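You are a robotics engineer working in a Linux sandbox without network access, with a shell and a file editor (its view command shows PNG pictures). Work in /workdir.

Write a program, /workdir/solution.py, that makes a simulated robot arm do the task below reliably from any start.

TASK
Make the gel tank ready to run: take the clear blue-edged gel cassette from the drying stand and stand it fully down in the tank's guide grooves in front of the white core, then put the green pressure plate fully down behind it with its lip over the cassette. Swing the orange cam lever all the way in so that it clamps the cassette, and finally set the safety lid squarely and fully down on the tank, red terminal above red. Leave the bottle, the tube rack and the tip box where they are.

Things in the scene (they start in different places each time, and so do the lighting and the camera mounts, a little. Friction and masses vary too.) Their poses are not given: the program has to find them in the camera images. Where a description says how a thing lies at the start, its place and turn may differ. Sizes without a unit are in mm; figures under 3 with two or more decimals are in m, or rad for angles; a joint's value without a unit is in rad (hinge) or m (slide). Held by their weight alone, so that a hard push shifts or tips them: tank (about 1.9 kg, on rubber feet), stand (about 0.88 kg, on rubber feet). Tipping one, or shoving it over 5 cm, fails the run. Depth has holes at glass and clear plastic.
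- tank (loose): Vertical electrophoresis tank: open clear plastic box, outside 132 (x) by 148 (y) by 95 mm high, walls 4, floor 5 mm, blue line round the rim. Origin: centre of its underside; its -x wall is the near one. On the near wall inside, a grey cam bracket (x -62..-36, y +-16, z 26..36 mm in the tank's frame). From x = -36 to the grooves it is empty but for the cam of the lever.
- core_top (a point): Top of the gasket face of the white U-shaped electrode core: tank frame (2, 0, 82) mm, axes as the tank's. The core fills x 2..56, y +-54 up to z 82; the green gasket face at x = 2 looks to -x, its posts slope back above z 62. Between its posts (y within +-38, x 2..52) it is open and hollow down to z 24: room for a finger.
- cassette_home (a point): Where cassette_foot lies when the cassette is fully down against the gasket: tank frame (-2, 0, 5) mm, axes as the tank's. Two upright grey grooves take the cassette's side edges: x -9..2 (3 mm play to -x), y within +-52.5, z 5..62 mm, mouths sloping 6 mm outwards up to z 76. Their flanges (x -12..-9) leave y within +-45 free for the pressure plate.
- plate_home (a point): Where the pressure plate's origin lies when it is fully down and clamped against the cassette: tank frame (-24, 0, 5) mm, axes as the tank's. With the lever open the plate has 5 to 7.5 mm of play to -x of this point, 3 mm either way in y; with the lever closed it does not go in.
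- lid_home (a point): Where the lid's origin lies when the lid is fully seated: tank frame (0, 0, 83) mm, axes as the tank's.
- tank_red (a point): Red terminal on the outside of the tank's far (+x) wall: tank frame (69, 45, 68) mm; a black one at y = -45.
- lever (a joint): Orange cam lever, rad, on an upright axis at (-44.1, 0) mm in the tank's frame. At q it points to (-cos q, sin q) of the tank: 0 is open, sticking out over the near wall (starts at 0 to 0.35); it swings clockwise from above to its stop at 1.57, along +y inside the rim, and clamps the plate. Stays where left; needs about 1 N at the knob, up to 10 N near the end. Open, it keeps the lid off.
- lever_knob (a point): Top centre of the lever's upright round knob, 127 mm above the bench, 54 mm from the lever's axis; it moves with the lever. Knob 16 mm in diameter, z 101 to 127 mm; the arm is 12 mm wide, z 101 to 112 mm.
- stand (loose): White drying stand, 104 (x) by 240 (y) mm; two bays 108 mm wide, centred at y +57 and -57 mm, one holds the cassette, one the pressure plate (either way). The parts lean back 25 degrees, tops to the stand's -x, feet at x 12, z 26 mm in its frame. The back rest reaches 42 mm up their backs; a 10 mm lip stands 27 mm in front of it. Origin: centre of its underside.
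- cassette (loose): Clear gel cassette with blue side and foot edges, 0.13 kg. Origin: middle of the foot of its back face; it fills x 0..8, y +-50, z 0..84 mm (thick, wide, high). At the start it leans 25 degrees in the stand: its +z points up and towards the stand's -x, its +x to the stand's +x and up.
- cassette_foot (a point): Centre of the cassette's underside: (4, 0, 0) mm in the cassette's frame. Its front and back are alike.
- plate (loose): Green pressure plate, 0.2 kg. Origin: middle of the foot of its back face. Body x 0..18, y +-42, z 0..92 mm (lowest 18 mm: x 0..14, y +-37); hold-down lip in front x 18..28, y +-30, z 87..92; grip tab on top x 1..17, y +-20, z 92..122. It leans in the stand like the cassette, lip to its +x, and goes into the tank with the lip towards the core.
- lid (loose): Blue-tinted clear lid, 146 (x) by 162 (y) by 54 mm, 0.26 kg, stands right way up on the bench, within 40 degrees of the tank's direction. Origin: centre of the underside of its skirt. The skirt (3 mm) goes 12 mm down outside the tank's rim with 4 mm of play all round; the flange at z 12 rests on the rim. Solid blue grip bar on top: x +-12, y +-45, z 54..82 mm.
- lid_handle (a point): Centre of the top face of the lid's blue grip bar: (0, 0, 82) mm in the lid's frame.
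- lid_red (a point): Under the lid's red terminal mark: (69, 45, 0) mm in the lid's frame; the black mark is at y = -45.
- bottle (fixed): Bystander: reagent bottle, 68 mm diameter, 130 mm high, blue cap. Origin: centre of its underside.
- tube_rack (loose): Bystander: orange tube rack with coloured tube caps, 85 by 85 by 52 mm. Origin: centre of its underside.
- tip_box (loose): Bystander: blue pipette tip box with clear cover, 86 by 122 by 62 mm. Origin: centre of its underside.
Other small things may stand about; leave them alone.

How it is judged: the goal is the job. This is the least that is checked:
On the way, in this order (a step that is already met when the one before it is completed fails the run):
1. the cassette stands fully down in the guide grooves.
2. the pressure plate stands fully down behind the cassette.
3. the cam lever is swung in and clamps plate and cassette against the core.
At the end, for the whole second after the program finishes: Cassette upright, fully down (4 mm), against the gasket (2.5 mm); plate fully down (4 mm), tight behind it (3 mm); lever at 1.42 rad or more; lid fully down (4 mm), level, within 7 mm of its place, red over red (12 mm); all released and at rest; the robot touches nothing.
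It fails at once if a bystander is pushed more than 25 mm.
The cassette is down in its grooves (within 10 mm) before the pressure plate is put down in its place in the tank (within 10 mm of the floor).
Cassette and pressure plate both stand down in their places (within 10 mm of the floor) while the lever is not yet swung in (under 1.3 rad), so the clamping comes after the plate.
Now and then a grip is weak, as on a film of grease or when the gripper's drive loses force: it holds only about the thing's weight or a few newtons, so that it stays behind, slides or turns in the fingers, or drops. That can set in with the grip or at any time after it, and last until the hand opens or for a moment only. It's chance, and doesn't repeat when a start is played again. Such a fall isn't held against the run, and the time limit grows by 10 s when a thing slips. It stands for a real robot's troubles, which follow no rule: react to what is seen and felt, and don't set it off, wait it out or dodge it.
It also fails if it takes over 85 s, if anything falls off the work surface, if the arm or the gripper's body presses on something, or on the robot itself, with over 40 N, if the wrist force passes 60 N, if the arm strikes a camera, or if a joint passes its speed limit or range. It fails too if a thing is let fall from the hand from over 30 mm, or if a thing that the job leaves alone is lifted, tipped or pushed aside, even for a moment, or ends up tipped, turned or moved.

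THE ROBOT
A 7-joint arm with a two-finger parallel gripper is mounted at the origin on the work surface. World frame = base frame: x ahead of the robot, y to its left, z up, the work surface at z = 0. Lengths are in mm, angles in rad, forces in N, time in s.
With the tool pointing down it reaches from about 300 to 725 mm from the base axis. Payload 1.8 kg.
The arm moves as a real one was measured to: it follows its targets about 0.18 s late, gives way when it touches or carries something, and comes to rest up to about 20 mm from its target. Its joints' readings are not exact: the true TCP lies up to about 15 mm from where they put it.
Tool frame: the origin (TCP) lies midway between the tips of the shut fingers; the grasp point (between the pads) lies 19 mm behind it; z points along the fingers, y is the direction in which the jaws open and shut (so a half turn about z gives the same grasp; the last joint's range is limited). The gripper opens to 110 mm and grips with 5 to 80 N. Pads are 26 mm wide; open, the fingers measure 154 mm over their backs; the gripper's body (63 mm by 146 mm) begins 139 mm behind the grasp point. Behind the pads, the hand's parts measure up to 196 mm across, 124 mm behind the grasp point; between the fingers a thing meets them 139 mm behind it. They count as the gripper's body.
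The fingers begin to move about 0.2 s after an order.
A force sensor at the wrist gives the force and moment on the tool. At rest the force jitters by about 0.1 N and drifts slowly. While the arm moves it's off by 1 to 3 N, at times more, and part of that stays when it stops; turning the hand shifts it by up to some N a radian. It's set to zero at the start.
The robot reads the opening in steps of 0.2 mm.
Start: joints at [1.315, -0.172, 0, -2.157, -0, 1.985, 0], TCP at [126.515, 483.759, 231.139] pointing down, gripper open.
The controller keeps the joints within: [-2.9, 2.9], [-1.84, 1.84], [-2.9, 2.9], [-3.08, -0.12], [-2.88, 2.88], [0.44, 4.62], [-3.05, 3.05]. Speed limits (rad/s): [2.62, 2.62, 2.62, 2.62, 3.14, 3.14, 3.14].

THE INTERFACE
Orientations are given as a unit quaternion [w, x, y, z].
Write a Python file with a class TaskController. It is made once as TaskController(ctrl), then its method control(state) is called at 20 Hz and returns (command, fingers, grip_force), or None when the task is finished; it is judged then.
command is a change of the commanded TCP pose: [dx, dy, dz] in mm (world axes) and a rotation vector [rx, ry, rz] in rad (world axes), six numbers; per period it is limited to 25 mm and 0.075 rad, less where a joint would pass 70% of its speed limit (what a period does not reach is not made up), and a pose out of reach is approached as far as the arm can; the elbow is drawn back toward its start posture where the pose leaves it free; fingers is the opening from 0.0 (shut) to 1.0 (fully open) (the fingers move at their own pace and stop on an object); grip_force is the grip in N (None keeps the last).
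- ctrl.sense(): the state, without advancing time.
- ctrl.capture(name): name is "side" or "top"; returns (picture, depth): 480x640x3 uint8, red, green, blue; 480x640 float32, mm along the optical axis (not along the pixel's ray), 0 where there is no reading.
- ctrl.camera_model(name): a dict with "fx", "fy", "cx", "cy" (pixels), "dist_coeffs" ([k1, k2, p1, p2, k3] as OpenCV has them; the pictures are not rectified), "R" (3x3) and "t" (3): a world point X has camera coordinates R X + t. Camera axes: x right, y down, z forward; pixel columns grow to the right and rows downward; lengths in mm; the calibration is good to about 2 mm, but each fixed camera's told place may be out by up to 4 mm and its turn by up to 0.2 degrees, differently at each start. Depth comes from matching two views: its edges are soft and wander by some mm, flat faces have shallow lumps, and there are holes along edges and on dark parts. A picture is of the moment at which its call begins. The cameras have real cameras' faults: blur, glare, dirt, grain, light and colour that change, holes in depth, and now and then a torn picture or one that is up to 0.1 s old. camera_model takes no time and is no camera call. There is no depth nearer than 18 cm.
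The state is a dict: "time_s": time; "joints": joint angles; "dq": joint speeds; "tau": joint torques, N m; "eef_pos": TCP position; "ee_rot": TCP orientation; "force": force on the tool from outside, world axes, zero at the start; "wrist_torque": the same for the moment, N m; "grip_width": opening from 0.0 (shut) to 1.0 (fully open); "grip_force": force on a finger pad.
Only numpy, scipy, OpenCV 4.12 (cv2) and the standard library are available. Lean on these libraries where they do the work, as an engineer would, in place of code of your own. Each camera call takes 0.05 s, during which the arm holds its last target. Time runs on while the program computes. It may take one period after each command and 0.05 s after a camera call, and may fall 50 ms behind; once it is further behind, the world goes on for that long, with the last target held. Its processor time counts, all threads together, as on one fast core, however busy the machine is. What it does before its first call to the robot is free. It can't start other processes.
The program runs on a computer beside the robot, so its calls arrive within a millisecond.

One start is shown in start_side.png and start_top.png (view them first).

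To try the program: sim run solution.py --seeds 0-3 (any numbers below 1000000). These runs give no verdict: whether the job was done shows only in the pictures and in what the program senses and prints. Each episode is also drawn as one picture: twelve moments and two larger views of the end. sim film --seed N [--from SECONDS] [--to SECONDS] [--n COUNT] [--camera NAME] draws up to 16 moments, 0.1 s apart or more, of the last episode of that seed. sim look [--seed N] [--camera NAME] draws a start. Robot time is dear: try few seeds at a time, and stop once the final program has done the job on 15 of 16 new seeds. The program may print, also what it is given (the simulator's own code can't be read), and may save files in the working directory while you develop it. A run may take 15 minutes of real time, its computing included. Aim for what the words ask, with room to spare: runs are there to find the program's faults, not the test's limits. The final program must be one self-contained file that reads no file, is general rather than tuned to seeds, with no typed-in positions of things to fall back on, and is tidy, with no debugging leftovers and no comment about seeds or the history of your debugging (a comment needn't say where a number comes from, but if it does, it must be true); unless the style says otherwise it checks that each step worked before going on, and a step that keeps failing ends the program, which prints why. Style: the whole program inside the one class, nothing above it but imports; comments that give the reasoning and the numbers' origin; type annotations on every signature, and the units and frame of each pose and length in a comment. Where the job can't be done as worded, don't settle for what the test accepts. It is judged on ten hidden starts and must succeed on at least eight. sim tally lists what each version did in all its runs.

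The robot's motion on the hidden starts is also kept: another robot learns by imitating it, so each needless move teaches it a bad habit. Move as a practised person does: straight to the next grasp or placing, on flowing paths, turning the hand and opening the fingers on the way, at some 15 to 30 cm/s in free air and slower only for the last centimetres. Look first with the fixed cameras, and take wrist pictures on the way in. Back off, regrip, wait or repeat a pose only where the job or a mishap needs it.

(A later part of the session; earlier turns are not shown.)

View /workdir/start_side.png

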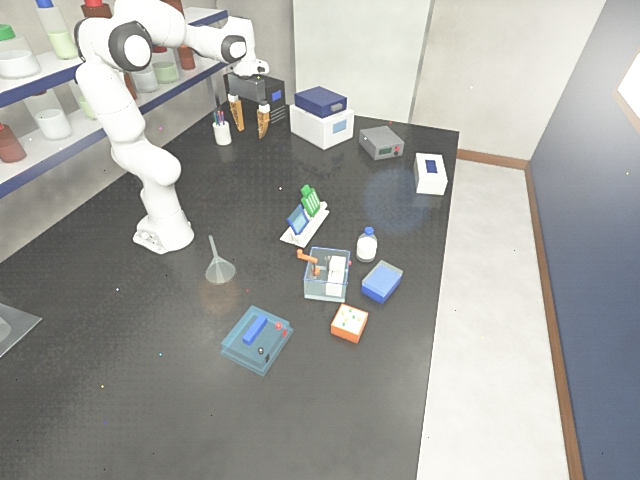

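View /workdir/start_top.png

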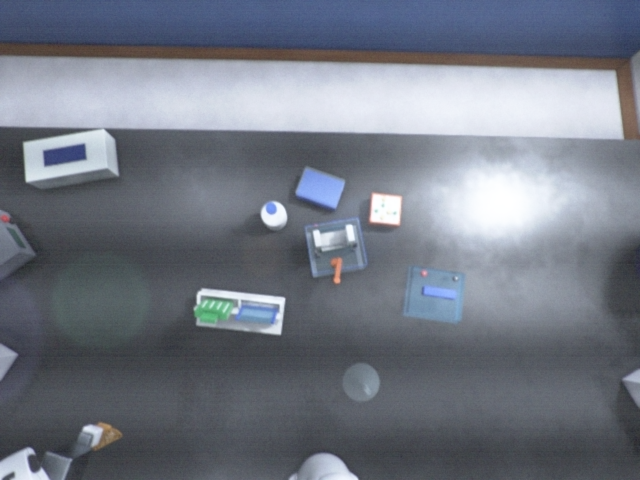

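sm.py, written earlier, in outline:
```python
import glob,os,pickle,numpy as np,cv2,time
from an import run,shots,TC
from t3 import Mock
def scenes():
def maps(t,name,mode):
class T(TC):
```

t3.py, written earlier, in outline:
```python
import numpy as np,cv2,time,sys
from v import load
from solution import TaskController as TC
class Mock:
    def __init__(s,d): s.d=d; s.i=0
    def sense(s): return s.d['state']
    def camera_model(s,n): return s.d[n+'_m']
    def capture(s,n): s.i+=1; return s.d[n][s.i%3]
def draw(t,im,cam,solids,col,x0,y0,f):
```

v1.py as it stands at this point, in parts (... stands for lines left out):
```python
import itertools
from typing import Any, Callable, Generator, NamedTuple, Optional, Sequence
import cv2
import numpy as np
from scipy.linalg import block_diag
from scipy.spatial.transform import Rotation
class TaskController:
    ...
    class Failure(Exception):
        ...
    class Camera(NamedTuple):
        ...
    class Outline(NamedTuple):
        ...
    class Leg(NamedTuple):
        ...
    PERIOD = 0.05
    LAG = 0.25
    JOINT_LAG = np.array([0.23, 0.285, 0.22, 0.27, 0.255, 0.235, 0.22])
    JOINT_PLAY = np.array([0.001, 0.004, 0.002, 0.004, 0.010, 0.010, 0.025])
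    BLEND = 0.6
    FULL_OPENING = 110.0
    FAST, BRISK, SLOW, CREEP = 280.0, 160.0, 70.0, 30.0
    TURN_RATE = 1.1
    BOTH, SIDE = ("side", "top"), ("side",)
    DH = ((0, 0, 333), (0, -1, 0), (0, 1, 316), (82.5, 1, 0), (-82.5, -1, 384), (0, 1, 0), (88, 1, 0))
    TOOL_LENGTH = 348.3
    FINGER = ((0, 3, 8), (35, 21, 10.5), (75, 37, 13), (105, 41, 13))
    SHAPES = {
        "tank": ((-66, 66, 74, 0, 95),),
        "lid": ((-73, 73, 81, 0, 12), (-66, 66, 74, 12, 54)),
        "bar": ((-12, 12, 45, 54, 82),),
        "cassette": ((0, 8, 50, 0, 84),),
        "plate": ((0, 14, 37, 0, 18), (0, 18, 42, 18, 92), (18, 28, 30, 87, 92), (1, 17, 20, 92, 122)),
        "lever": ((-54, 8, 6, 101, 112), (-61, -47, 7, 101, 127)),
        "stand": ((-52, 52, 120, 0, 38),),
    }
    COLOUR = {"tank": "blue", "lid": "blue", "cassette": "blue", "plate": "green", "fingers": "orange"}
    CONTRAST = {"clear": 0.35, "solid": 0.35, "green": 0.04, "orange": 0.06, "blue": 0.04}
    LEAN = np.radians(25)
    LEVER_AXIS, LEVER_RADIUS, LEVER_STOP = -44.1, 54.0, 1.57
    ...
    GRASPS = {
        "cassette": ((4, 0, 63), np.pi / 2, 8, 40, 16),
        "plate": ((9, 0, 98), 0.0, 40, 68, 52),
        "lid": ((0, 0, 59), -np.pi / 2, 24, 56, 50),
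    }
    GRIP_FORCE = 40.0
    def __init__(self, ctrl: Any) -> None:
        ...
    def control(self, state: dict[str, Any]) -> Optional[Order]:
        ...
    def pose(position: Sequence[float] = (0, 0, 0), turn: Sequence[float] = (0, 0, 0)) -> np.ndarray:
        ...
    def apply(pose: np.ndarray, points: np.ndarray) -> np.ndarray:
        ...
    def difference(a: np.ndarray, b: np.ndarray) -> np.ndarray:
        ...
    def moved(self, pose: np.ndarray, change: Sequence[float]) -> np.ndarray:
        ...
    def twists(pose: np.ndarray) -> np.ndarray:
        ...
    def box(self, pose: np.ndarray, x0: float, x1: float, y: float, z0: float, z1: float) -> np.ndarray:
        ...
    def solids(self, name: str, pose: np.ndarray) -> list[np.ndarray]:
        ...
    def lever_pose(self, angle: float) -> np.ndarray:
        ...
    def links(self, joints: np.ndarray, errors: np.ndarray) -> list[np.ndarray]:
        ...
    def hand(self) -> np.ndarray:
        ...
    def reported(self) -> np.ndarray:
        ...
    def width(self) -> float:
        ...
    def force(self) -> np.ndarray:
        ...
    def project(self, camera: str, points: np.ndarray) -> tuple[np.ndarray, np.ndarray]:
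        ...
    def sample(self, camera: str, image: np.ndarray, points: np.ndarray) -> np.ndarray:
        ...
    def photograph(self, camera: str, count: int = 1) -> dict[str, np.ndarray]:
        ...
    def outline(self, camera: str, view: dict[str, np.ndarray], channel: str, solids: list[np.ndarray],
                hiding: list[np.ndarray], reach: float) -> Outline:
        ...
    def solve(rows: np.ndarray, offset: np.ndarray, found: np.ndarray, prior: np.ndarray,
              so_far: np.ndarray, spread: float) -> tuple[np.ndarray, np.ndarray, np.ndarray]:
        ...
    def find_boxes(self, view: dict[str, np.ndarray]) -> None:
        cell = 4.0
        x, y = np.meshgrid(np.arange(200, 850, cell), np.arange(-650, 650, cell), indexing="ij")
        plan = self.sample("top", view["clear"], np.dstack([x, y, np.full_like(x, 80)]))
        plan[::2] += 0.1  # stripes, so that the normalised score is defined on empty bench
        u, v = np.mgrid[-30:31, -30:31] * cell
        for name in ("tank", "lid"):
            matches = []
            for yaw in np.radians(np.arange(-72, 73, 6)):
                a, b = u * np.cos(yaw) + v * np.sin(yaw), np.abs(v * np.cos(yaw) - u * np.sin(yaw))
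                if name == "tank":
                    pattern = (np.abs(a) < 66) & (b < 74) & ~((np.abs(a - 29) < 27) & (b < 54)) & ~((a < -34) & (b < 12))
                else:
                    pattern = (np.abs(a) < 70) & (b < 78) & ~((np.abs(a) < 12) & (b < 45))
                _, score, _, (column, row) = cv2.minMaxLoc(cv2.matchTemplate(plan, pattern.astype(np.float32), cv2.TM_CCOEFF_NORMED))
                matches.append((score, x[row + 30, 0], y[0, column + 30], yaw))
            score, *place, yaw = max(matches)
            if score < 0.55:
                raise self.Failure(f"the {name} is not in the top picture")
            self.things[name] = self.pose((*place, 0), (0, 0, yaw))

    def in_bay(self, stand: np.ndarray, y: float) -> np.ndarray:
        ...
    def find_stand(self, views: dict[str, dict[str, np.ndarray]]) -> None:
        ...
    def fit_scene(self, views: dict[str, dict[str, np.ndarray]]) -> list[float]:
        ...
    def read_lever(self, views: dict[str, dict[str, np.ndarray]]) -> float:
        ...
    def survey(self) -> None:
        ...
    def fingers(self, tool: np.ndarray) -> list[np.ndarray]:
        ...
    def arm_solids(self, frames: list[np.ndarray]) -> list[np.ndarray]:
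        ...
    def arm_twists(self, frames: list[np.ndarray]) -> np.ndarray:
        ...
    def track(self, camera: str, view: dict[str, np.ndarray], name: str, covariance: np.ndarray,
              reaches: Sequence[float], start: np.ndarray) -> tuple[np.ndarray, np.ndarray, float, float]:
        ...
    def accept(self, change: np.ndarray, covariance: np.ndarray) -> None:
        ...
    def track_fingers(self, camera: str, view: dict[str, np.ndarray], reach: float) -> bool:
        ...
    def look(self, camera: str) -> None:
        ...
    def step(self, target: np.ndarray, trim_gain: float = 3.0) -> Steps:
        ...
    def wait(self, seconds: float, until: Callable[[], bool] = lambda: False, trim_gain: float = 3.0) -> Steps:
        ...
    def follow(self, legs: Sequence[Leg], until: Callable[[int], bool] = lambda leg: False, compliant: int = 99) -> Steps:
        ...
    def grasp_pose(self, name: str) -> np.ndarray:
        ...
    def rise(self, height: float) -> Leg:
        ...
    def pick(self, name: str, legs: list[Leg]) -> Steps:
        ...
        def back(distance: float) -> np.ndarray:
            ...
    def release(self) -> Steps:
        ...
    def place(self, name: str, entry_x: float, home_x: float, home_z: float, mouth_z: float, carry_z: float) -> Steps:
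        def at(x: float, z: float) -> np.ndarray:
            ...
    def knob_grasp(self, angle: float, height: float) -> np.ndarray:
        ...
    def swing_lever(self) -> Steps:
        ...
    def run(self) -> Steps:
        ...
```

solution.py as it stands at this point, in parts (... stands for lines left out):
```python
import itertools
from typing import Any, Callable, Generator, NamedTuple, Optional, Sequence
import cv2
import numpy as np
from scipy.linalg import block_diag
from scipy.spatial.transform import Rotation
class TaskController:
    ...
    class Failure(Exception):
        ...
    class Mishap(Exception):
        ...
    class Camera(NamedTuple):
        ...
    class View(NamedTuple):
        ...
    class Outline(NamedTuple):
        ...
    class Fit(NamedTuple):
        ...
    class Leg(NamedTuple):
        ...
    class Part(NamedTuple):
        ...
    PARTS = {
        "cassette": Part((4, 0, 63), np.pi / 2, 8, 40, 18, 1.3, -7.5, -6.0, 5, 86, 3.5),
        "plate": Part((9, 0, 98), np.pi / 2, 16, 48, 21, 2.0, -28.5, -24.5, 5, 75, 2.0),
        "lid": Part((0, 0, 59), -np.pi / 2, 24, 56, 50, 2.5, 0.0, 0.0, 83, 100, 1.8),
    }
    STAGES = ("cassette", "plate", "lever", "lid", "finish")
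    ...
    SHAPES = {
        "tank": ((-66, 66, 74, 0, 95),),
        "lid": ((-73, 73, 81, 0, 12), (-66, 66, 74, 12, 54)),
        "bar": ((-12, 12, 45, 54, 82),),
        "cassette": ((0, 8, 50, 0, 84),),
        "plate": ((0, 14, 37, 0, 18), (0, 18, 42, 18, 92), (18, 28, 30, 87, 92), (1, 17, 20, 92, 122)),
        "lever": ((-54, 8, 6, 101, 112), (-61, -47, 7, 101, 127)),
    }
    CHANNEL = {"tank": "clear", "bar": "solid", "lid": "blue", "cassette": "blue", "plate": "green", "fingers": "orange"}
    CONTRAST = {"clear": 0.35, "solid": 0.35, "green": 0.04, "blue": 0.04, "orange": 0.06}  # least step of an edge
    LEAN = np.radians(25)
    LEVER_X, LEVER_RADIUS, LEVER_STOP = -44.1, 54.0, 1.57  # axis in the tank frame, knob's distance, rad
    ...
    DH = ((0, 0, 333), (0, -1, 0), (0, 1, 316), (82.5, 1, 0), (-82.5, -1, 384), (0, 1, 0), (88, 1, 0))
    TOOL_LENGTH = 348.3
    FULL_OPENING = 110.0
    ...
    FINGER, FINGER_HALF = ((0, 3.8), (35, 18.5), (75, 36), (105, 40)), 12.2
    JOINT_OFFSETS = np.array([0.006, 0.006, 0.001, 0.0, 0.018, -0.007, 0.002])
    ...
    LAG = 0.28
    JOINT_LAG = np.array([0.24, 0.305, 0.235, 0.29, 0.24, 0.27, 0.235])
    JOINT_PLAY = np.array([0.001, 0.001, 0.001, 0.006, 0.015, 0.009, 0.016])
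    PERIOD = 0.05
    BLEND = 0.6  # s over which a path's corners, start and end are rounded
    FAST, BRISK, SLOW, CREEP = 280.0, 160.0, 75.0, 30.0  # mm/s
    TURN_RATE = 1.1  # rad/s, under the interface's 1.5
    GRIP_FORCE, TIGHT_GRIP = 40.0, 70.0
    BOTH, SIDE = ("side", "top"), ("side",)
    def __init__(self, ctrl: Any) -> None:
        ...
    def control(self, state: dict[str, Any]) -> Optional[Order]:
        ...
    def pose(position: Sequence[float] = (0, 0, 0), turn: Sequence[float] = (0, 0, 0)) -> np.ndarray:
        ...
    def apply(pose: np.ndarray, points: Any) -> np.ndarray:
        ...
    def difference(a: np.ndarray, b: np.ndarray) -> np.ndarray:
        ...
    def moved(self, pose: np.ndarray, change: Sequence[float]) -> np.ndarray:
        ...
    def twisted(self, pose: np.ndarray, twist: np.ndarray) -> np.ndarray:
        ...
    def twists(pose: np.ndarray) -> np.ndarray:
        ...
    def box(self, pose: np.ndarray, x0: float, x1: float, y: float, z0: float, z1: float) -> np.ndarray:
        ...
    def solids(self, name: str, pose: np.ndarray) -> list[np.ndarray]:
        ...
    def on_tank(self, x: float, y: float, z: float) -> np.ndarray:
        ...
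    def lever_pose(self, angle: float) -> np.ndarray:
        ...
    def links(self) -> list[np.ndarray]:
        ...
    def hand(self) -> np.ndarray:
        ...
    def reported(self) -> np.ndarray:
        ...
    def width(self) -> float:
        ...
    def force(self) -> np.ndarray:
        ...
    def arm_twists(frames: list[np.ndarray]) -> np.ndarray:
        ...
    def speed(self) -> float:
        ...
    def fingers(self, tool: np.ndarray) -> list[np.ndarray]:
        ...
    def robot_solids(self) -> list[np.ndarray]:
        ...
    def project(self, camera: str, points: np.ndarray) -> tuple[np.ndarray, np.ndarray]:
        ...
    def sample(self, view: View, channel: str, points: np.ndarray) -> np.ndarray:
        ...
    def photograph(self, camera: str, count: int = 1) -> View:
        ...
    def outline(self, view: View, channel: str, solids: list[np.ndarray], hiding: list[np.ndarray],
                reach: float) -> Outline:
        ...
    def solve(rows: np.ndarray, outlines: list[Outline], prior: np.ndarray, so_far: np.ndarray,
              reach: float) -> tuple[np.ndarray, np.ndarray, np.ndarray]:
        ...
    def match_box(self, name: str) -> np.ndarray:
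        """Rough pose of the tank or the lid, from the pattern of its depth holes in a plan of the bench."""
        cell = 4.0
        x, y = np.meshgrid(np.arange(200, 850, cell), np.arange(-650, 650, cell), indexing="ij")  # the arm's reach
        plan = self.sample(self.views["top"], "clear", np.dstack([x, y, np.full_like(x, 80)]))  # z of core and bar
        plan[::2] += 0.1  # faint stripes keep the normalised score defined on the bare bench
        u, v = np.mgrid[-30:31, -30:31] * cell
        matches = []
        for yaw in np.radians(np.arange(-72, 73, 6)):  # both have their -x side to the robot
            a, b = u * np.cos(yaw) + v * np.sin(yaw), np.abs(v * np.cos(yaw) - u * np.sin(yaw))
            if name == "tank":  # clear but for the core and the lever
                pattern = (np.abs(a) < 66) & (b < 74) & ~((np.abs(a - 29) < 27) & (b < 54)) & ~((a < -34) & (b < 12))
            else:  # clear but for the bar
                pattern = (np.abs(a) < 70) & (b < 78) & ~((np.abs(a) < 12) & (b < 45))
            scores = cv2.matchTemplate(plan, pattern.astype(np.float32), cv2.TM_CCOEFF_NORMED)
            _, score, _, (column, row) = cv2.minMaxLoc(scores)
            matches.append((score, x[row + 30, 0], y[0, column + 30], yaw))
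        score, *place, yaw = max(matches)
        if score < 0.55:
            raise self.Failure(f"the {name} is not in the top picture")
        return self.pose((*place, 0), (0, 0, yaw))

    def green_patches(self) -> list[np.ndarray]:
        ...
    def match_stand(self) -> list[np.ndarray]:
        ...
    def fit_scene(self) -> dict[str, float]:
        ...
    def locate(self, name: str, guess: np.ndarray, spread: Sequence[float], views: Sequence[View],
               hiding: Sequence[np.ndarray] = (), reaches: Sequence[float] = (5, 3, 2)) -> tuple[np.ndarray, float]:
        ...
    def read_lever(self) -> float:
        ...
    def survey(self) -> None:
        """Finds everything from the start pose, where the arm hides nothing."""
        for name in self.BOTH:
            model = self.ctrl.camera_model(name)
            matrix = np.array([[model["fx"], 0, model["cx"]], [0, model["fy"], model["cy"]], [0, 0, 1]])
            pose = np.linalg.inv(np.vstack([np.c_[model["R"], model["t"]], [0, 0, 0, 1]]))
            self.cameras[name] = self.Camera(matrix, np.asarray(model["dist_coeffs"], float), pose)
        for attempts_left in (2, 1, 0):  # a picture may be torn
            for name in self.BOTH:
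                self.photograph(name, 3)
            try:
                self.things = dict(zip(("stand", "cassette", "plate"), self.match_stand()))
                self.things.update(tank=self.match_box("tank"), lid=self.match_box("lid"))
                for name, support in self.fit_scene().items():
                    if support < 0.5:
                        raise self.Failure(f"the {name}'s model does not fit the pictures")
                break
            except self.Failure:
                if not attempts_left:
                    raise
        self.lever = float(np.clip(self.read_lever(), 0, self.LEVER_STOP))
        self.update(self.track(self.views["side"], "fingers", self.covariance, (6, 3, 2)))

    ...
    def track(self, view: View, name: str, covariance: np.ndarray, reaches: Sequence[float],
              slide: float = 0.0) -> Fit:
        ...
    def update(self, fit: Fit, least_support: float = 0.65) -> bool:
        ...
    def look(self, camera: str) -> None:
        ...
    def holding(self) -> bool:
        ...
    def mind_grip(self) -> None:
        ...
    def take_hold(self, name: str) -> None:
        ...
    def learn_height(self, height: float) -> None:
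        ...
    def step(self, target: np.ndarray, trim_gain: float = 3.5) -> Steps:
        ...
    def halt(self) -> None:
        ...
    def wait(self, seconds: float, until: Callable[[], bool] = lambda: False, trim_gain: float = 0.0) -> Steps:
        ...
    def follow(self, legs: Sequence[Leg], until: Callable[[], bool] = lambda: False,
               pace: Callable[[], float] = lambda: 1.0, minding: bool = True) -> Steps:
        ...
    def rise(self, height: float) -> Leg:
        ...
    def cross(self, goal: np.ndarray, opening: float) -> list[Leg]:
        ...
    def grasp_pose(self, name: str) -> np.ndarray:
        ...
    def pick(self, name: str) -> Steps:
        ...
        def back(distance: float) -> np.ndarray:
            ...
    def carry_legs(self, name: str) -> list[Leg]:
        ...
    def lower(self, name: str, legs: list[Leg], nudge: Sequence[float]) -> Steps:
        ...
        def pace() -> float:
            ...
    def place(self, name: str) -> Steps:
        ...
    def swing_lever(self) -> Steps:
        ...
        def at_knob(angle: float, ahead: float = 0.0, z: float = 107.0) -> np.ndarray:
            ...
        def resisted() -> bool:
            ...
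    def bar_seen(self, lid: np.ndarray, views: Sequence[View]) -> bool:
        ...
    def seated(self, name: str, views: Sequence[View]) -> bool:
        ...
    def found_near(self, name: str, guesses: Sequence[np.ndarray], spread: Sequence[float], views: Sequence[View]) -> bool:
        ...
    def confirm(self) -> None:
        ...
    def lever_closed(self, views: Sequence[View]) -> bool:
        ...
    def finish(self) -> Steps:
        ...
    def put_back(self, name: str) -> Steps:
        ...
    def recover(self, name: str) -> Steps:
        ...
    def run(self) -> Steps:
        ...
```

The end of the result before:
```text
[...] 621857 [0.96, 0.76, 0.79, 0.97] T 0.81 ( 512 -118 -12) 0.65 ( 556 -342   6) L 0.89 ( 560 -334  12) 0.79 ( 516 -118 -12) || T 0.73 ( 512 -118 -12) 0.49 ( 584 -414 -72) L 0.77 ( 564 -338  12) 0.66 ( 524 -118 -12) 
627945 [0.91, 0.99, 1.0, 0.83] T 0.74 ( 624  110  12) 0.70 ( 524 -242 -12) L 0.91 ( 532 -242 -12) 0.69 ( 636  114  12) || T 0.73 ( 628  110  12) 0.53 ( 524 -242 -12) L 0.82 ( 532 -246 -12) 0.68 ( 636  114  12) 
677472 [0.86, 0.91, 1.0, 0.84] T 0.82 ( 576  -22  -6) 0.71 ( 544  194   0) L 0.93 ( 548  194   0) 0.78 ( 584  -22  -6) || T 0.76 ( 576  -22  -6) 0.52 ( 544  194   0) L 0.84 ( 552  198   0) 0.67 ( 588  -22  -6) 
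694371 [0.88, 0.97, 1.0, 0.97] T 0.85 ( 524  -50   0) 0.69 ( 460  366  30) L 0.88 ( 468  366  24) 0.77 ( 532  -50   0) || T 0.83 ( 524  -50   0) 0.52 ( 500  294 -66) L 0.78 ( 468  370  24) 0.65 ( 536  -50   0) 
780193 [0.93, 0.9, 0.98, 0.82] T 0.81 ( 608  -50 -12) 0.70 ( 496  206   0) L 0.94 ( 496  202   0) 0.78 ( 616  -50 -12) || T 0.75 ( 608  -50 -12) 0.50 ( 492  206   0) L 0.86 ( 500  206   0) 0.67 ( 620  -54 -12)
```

```bash
cd /workdir && python3 - <<'E'
s=open('solution.py').read()
def rep(a,b):
    global s
    assert s.count(a)==1,a
    s=s.replace(a,b)
def between(a,b,new):
    global s
    i=s.index(a); j=s.index(b,i); s=s[:i]+new+s[j:]
between("        plan[::2] += 0.1","            raise self.Failure(f\"the {name} is not in the top",'''        if name == "lid":  # the tank, which is found first, is much like it
            tank_x, tank_y = self.things["tank"][:2, 3]
            plan[np.hypot(x - tank_x, y - tank_y) < 70] = 0
        u, v = np.mgrid[-30:31, -30:31] * cell
        matches = []
        for yaw in np.radians(np.arange(-72, 73, 6)):  # both have their -x side to the robot
            a, b = u * np.cos(yaw) + v * np.sin(yaw), np.abs(v * np.cos(yaw) - u * np.sin(yaw))
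            if name == "tank":  # clear but for the core and the lever
                outside = np.maximum(np.abs(a) - 66, b - 74)
                solid = ((np.abs(a - 29) < 27) & (b < 54)) | ((np.abs(a + 50) < 16) & (b < 12))
            else:  # clear but for the bar
                outside = np.maximum(np.abs(a) - 70, b - 78)
                solid = (np.abs(a) < 12) & (b < 45)
            # Only a narrow ring of bench counts, as the tip box's clear cover may stand close by.
            clear, ring = (outside < 0) & ~solid, (outside > 4) & (outside < 20)
            pattern = clear / clear.sum() - (solid / solid.sum() + ring / ring.sum()) / 2  # a perfect match scores 1
            scores = cv2.matchTemplate(plan, pattern.astype(np.float32), cv2.TM_CCORR)
            _, score, _, (column, row) = cv2.minMaxLoc(scores)
            matches.append((score, x[row + 30, 0], y[0, column + 30], yaw))
        score, *place, yaw = max(matches)
        if score < 0.55:
''')
rep("""                self.things.update(tank=self.match_box("tank"), lid=self.match_box("lid"))
""","""                for name in ("tank", "lid"):
                    self.things[name] = self.match_box(name)
""")
open('solution.py','w').write(s)
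E
cat > sm2.py <<'E'
from sm import *
from t3 import crop
class T2(T):
    def track(s,*a,**k): s.f=super().track(*a,**k); return s.f
ims=[]
for tag,d in scenes():
    t=T2(Mock(d)); t.sup={}
    try: t.survey(); e=''
    except Exception as x: print(tag,x); continue
    yaw=lambda p:np.degrees(np.arctan2(p[1,0],p[0,0]))
    print(tag,[round(float(t.sup.get(k,0)),2) for k in('tank','lid','cassette','plate')],'lever %.2f fing %.2f %.1f'%(t.lever,t.f.support,t.f.surprise),[(round(float(np.linalg.norm((t.rough[k]-t.things[k])[:3,3]))),round(yaw(t.rough[k])-yaw(t.things[k]))) for k in('tank','lid','cassette','plate')],t.things['stand'][:2,3].round(),round(yaw(t.things['stand'])))
    ims.append(np.vstack([crop(t,d['top'][0][0],'top',t.apply(t.things['tank'],[-10,0,90]),t.solids('tank',t.things['tank'])+t.solids('lever',t.lever_pose(t.lever)),50,2),crop(t,d['top'][0][0],'top',t.apply(t.things['stand'],[0,0,70]),t.solids('plate',t.things['plate'])+t.solids('cassette',t.things['cassette']),50,2)]))
ims+=[ims[0]*0]*(-len(ims)%10); cv2.imwrite('a.png',np.vstack([np.hstack(ims[i:i+10]) for i in range(0,len(ims),10)]))
E
python3 sm2.py
```

View /workdir/a.png

```text
101035 [0.96, 0.99, 1.0, 0.88] lever 0.00 fing 0.86 4.6 [(9, 2), (11, -2), (7, 0), (4, 0)] [487. 305.] 6
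211837 [0.95, 0.96, 1.0, 0.91] lever 0.13 fing 1.00 1.9 [(7, 2), (12, -2), (4, 0), (2, 0)] [ 454. -250.] 3
295536 [0.91, 0.99, 1.0, 1.0] lever 0.17 fing 0.91 4.9 [(3, 1), (16, 2), (13, 3), (2, 4)] [580. 162.] -10
306226 [0.85, 0.89, 1.0, 0.9] lever 0.06 fing 0.90 4.0 [(6, -2), (9, -2), (8, -2), (4, -1)] [ 549. -242.] -1
348536 [0.95, 0.99, 1.0, 1.0] lever 0.15 fing 0.81 0.3 [(11, 1), (15, -3), (11, 4), (3, 3)] [527. 232.] -19
364431 [0.91, 0.96, 0.96, 0.94] lever 0.14 fing 0.67 2.4 [(10, -5), (12, 1), (11, 1), (4, 1)] [ 456. -389.] -7
392122 [0.87, 0.93, 0.97, 0.86] lever 0.00 fing 0.90 5.1 [(3, 2), (10, -3), (3, 2), (10, 2)] [ 595. -218.] 13
423244 [0.95, 0.97, 0.96, 1.0] lever 0.02 fing 0.86 1.9 [(5, -1), (10, -1), (13, -1), (5, -1)] [ 535. -352.] 4
432138 [0.84, 0.92, 0.98, 1.0] lever 0.22 fing 0.90 4.9 [(4, -2), (11, 2), (5, 1), (2, 0)] [ 478. -319.] -7
438711 [0.91, 0.98, 0.91, 0.85] lever 0.17 fing 0.71 6.2 [(3, 2), (17, 1), (5, -1), (4, -1)] [523. 302.] 6
466147 [0.9, 0.91, 0.96, 1.0] lever 0.00 fing 1.00 3.3 [(4, -4), (14, 0), (10, -3), (6, -2)] [ 503. -344.] -15
496289 [0.95, 0.95, 0.97, 0.93] lever 0.09 fing 1.00 8.1 [(9, 1), (19, -3), (3, -1), (0, -1)] [ 657. -178.] -5
499059 [0.88, 0.92, 0.93, 0.81] lever 0.10 fing 0.85 3.6 [(8, -1), (8, 2), (1, 0), (3, 0)] [ 495. -219.] 12
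500183 [0.92, 1.0, 0.97, 0.91] lever 0.14 fing 0.95 2.1 [(10, 2), (17, 2), (0, -1), (3, -1)] [598. 259.] 4
503032 [0.95, 1.0, 1.0, 0.96] lever 0.08 fing 0.95 0.8 [(7, -2), (16, 1), (12, 3), (2, 3)] [490. 245.] 3
527428 [0.93, 0.99, 1.0, 0.68] lever 0.25 fing 0.90 3.1 [(7, -4), (9, 0), (5, -2), (4, -2)] [513. 347.] 5
569220 [0.93, 0.97, 1.0, 0.89] lever 0.23 fing 0.95 3.3 [(9, -3), (17, -2), (4, 1), (1, 2)] [481. 291.] -2
599109 [0.95, 0.95, 1.0, 0.97] lever 0.11 fing 0.76 6.3 [(4, -2), (15, -3), (3, -1), (1, -1)] [ 575. -188.] 4
638322 [0.92, 0.97, 1.0, 0.97] lever 0.26 fing 0.80 2.2 [(7, -3), (13, 3), (3, -1), (5, -1)] [483. 375.] 0
660266 [0.93, 0.99, 0.88, 0.81] lever 0.20 fing 0.86 3.4 [(8, -3), (8, 3), (6, 0), (11, -1)] [494. 425.] 6
675452 [0.85, 0.9, 1.0, 0.91] lever 0.00 fing 0.89 1.7 [(4, -1), (5, -3), (10, -1), (2, -1)] [ 480. -394.] -17
737602 [0.82, 0.95, 0.98, 0.9] lever 0.21 fing 0.95 6.4 [(6, 0), (12, 0), (10, 1), (5, 1)] [ 561. -245.] 20
772073 [0.95, 0.96, 0.98, 0.97] lever 0.00 fing 0.67 2.3 [(7, -4), (15, 0), (6, 1), (5, 1)] [ 593. -320.] -6
824550 [0.88, 0.91, 0.94, 0.9] lever 0.26 fing 0.95 4.0 [(5, -3), (14, 0), (5, 2), (3, 2)] [ 475. -291.] -2
266285 [0.94, 0.92, 1.0, 0.94] lever 0.06 fing 0.79 1.0 [(4, 2), (15, 3), (5, 1), (4, 1)] [ 560. -255.] 2
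292120 [0.88, 0.88, 0.95, 0.91] lever 0.25 fing 0.86 3.7 [(5, 2), (15, -1), (5, 0), (3, 0)] [ 520. -353.] 6
455181 [0.95, 0.99, 0.95, 0.71] lever 0.00 fing 0.81 0.5 [(3, 0), (12, 3), (3, 0), (6, -1)] [617. 278.] -9
458459 [0.86, 0.92, 1.0, 0.97] lever 0.01 fing 0.95 6.3 [(1, -3), (13, 1), (13, 1), (3, 1)] [ 582. -164.] -4
471324 [0.9, 0.92, 0.94, 1.0] lever 0.07 fing 0.71 6.2 [(6, -2), (13, 3), (6, -2), (9, -2)] [609. 239.] -7
486377 [0.86, 0.91, 0.96, 0.94] lever 0.02 fing 0.81 0.5 [(11, -1), (11, 4), (1, 1), (7, 1)] [ 539. -391.] -7
489350 [0.96, 1.0, 0.97, 0.96] lever 0.18 fing 0.95 2.2 [(4, -2), (14, -1), (4, -1), (2, -1)] [586. 299.] 1
501726 [0.85, 0.9, 0.98, 0.94] lever 0.11 fing 0.63 9.0 [(6, 0), (12, 4), (7, -1), (2, -2)] [ 538. -245.] -1
502277 [0.87, 0.9, 1.0, 0.93] lever 0.00 fing 0.94 2.1 [(6, 0), (15, 1), (2, 1), (3, 1)] [ 568. -192.] -1
508160 [0.95, 0.99, 0.8, 0.78] lever 0.16 fing 0.95 0.3 [(1, -2), (16, -2), (3, 3), (5, 2)] [572. 359.] 18
560227 [0.95, 0.99, 1.0, 0.62] lever 0.11 fing 0.91 1.8 [(8, 1), (9, -3), (4, 1), (3, 1)] [549. 410.] 16
621857 [0.96, 0.76, 0.79, 0.97] lever 0.14 fing 0.86 7.3 [(9, 1), (19, 1), (3, -1), (3, -1)] [457. 248.] -11
627945 [0.91, 0.99, 1.0, 0.83] lever 0.04 fing 0.86 6.3 [(11, 2), (14, 0), (5, 1), (3, 1)] [514. 380.] 17
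677472 [0.86, 0.91, 1.0, 0.87] lever 0.11 fing 1.00 3.1 [(3, 1), (7, -2), (2, 2), (7, 1)] [ 580. -324.] -16
694371 [0.88, 0.97, 0.98, 0.97] lever 0.04 fing 0.81 1.3 [(3, -2), (18, -1), (11, 1), (4, 2)] [ 615. -276.] -8
780193 [0.93, 0.9, 0.98, 0.82] lever 0.27 fing 1.00 0.1 [(8, -2), (8, 0), (3, -2), (3, -2)] [ 503. -280.] 2
```

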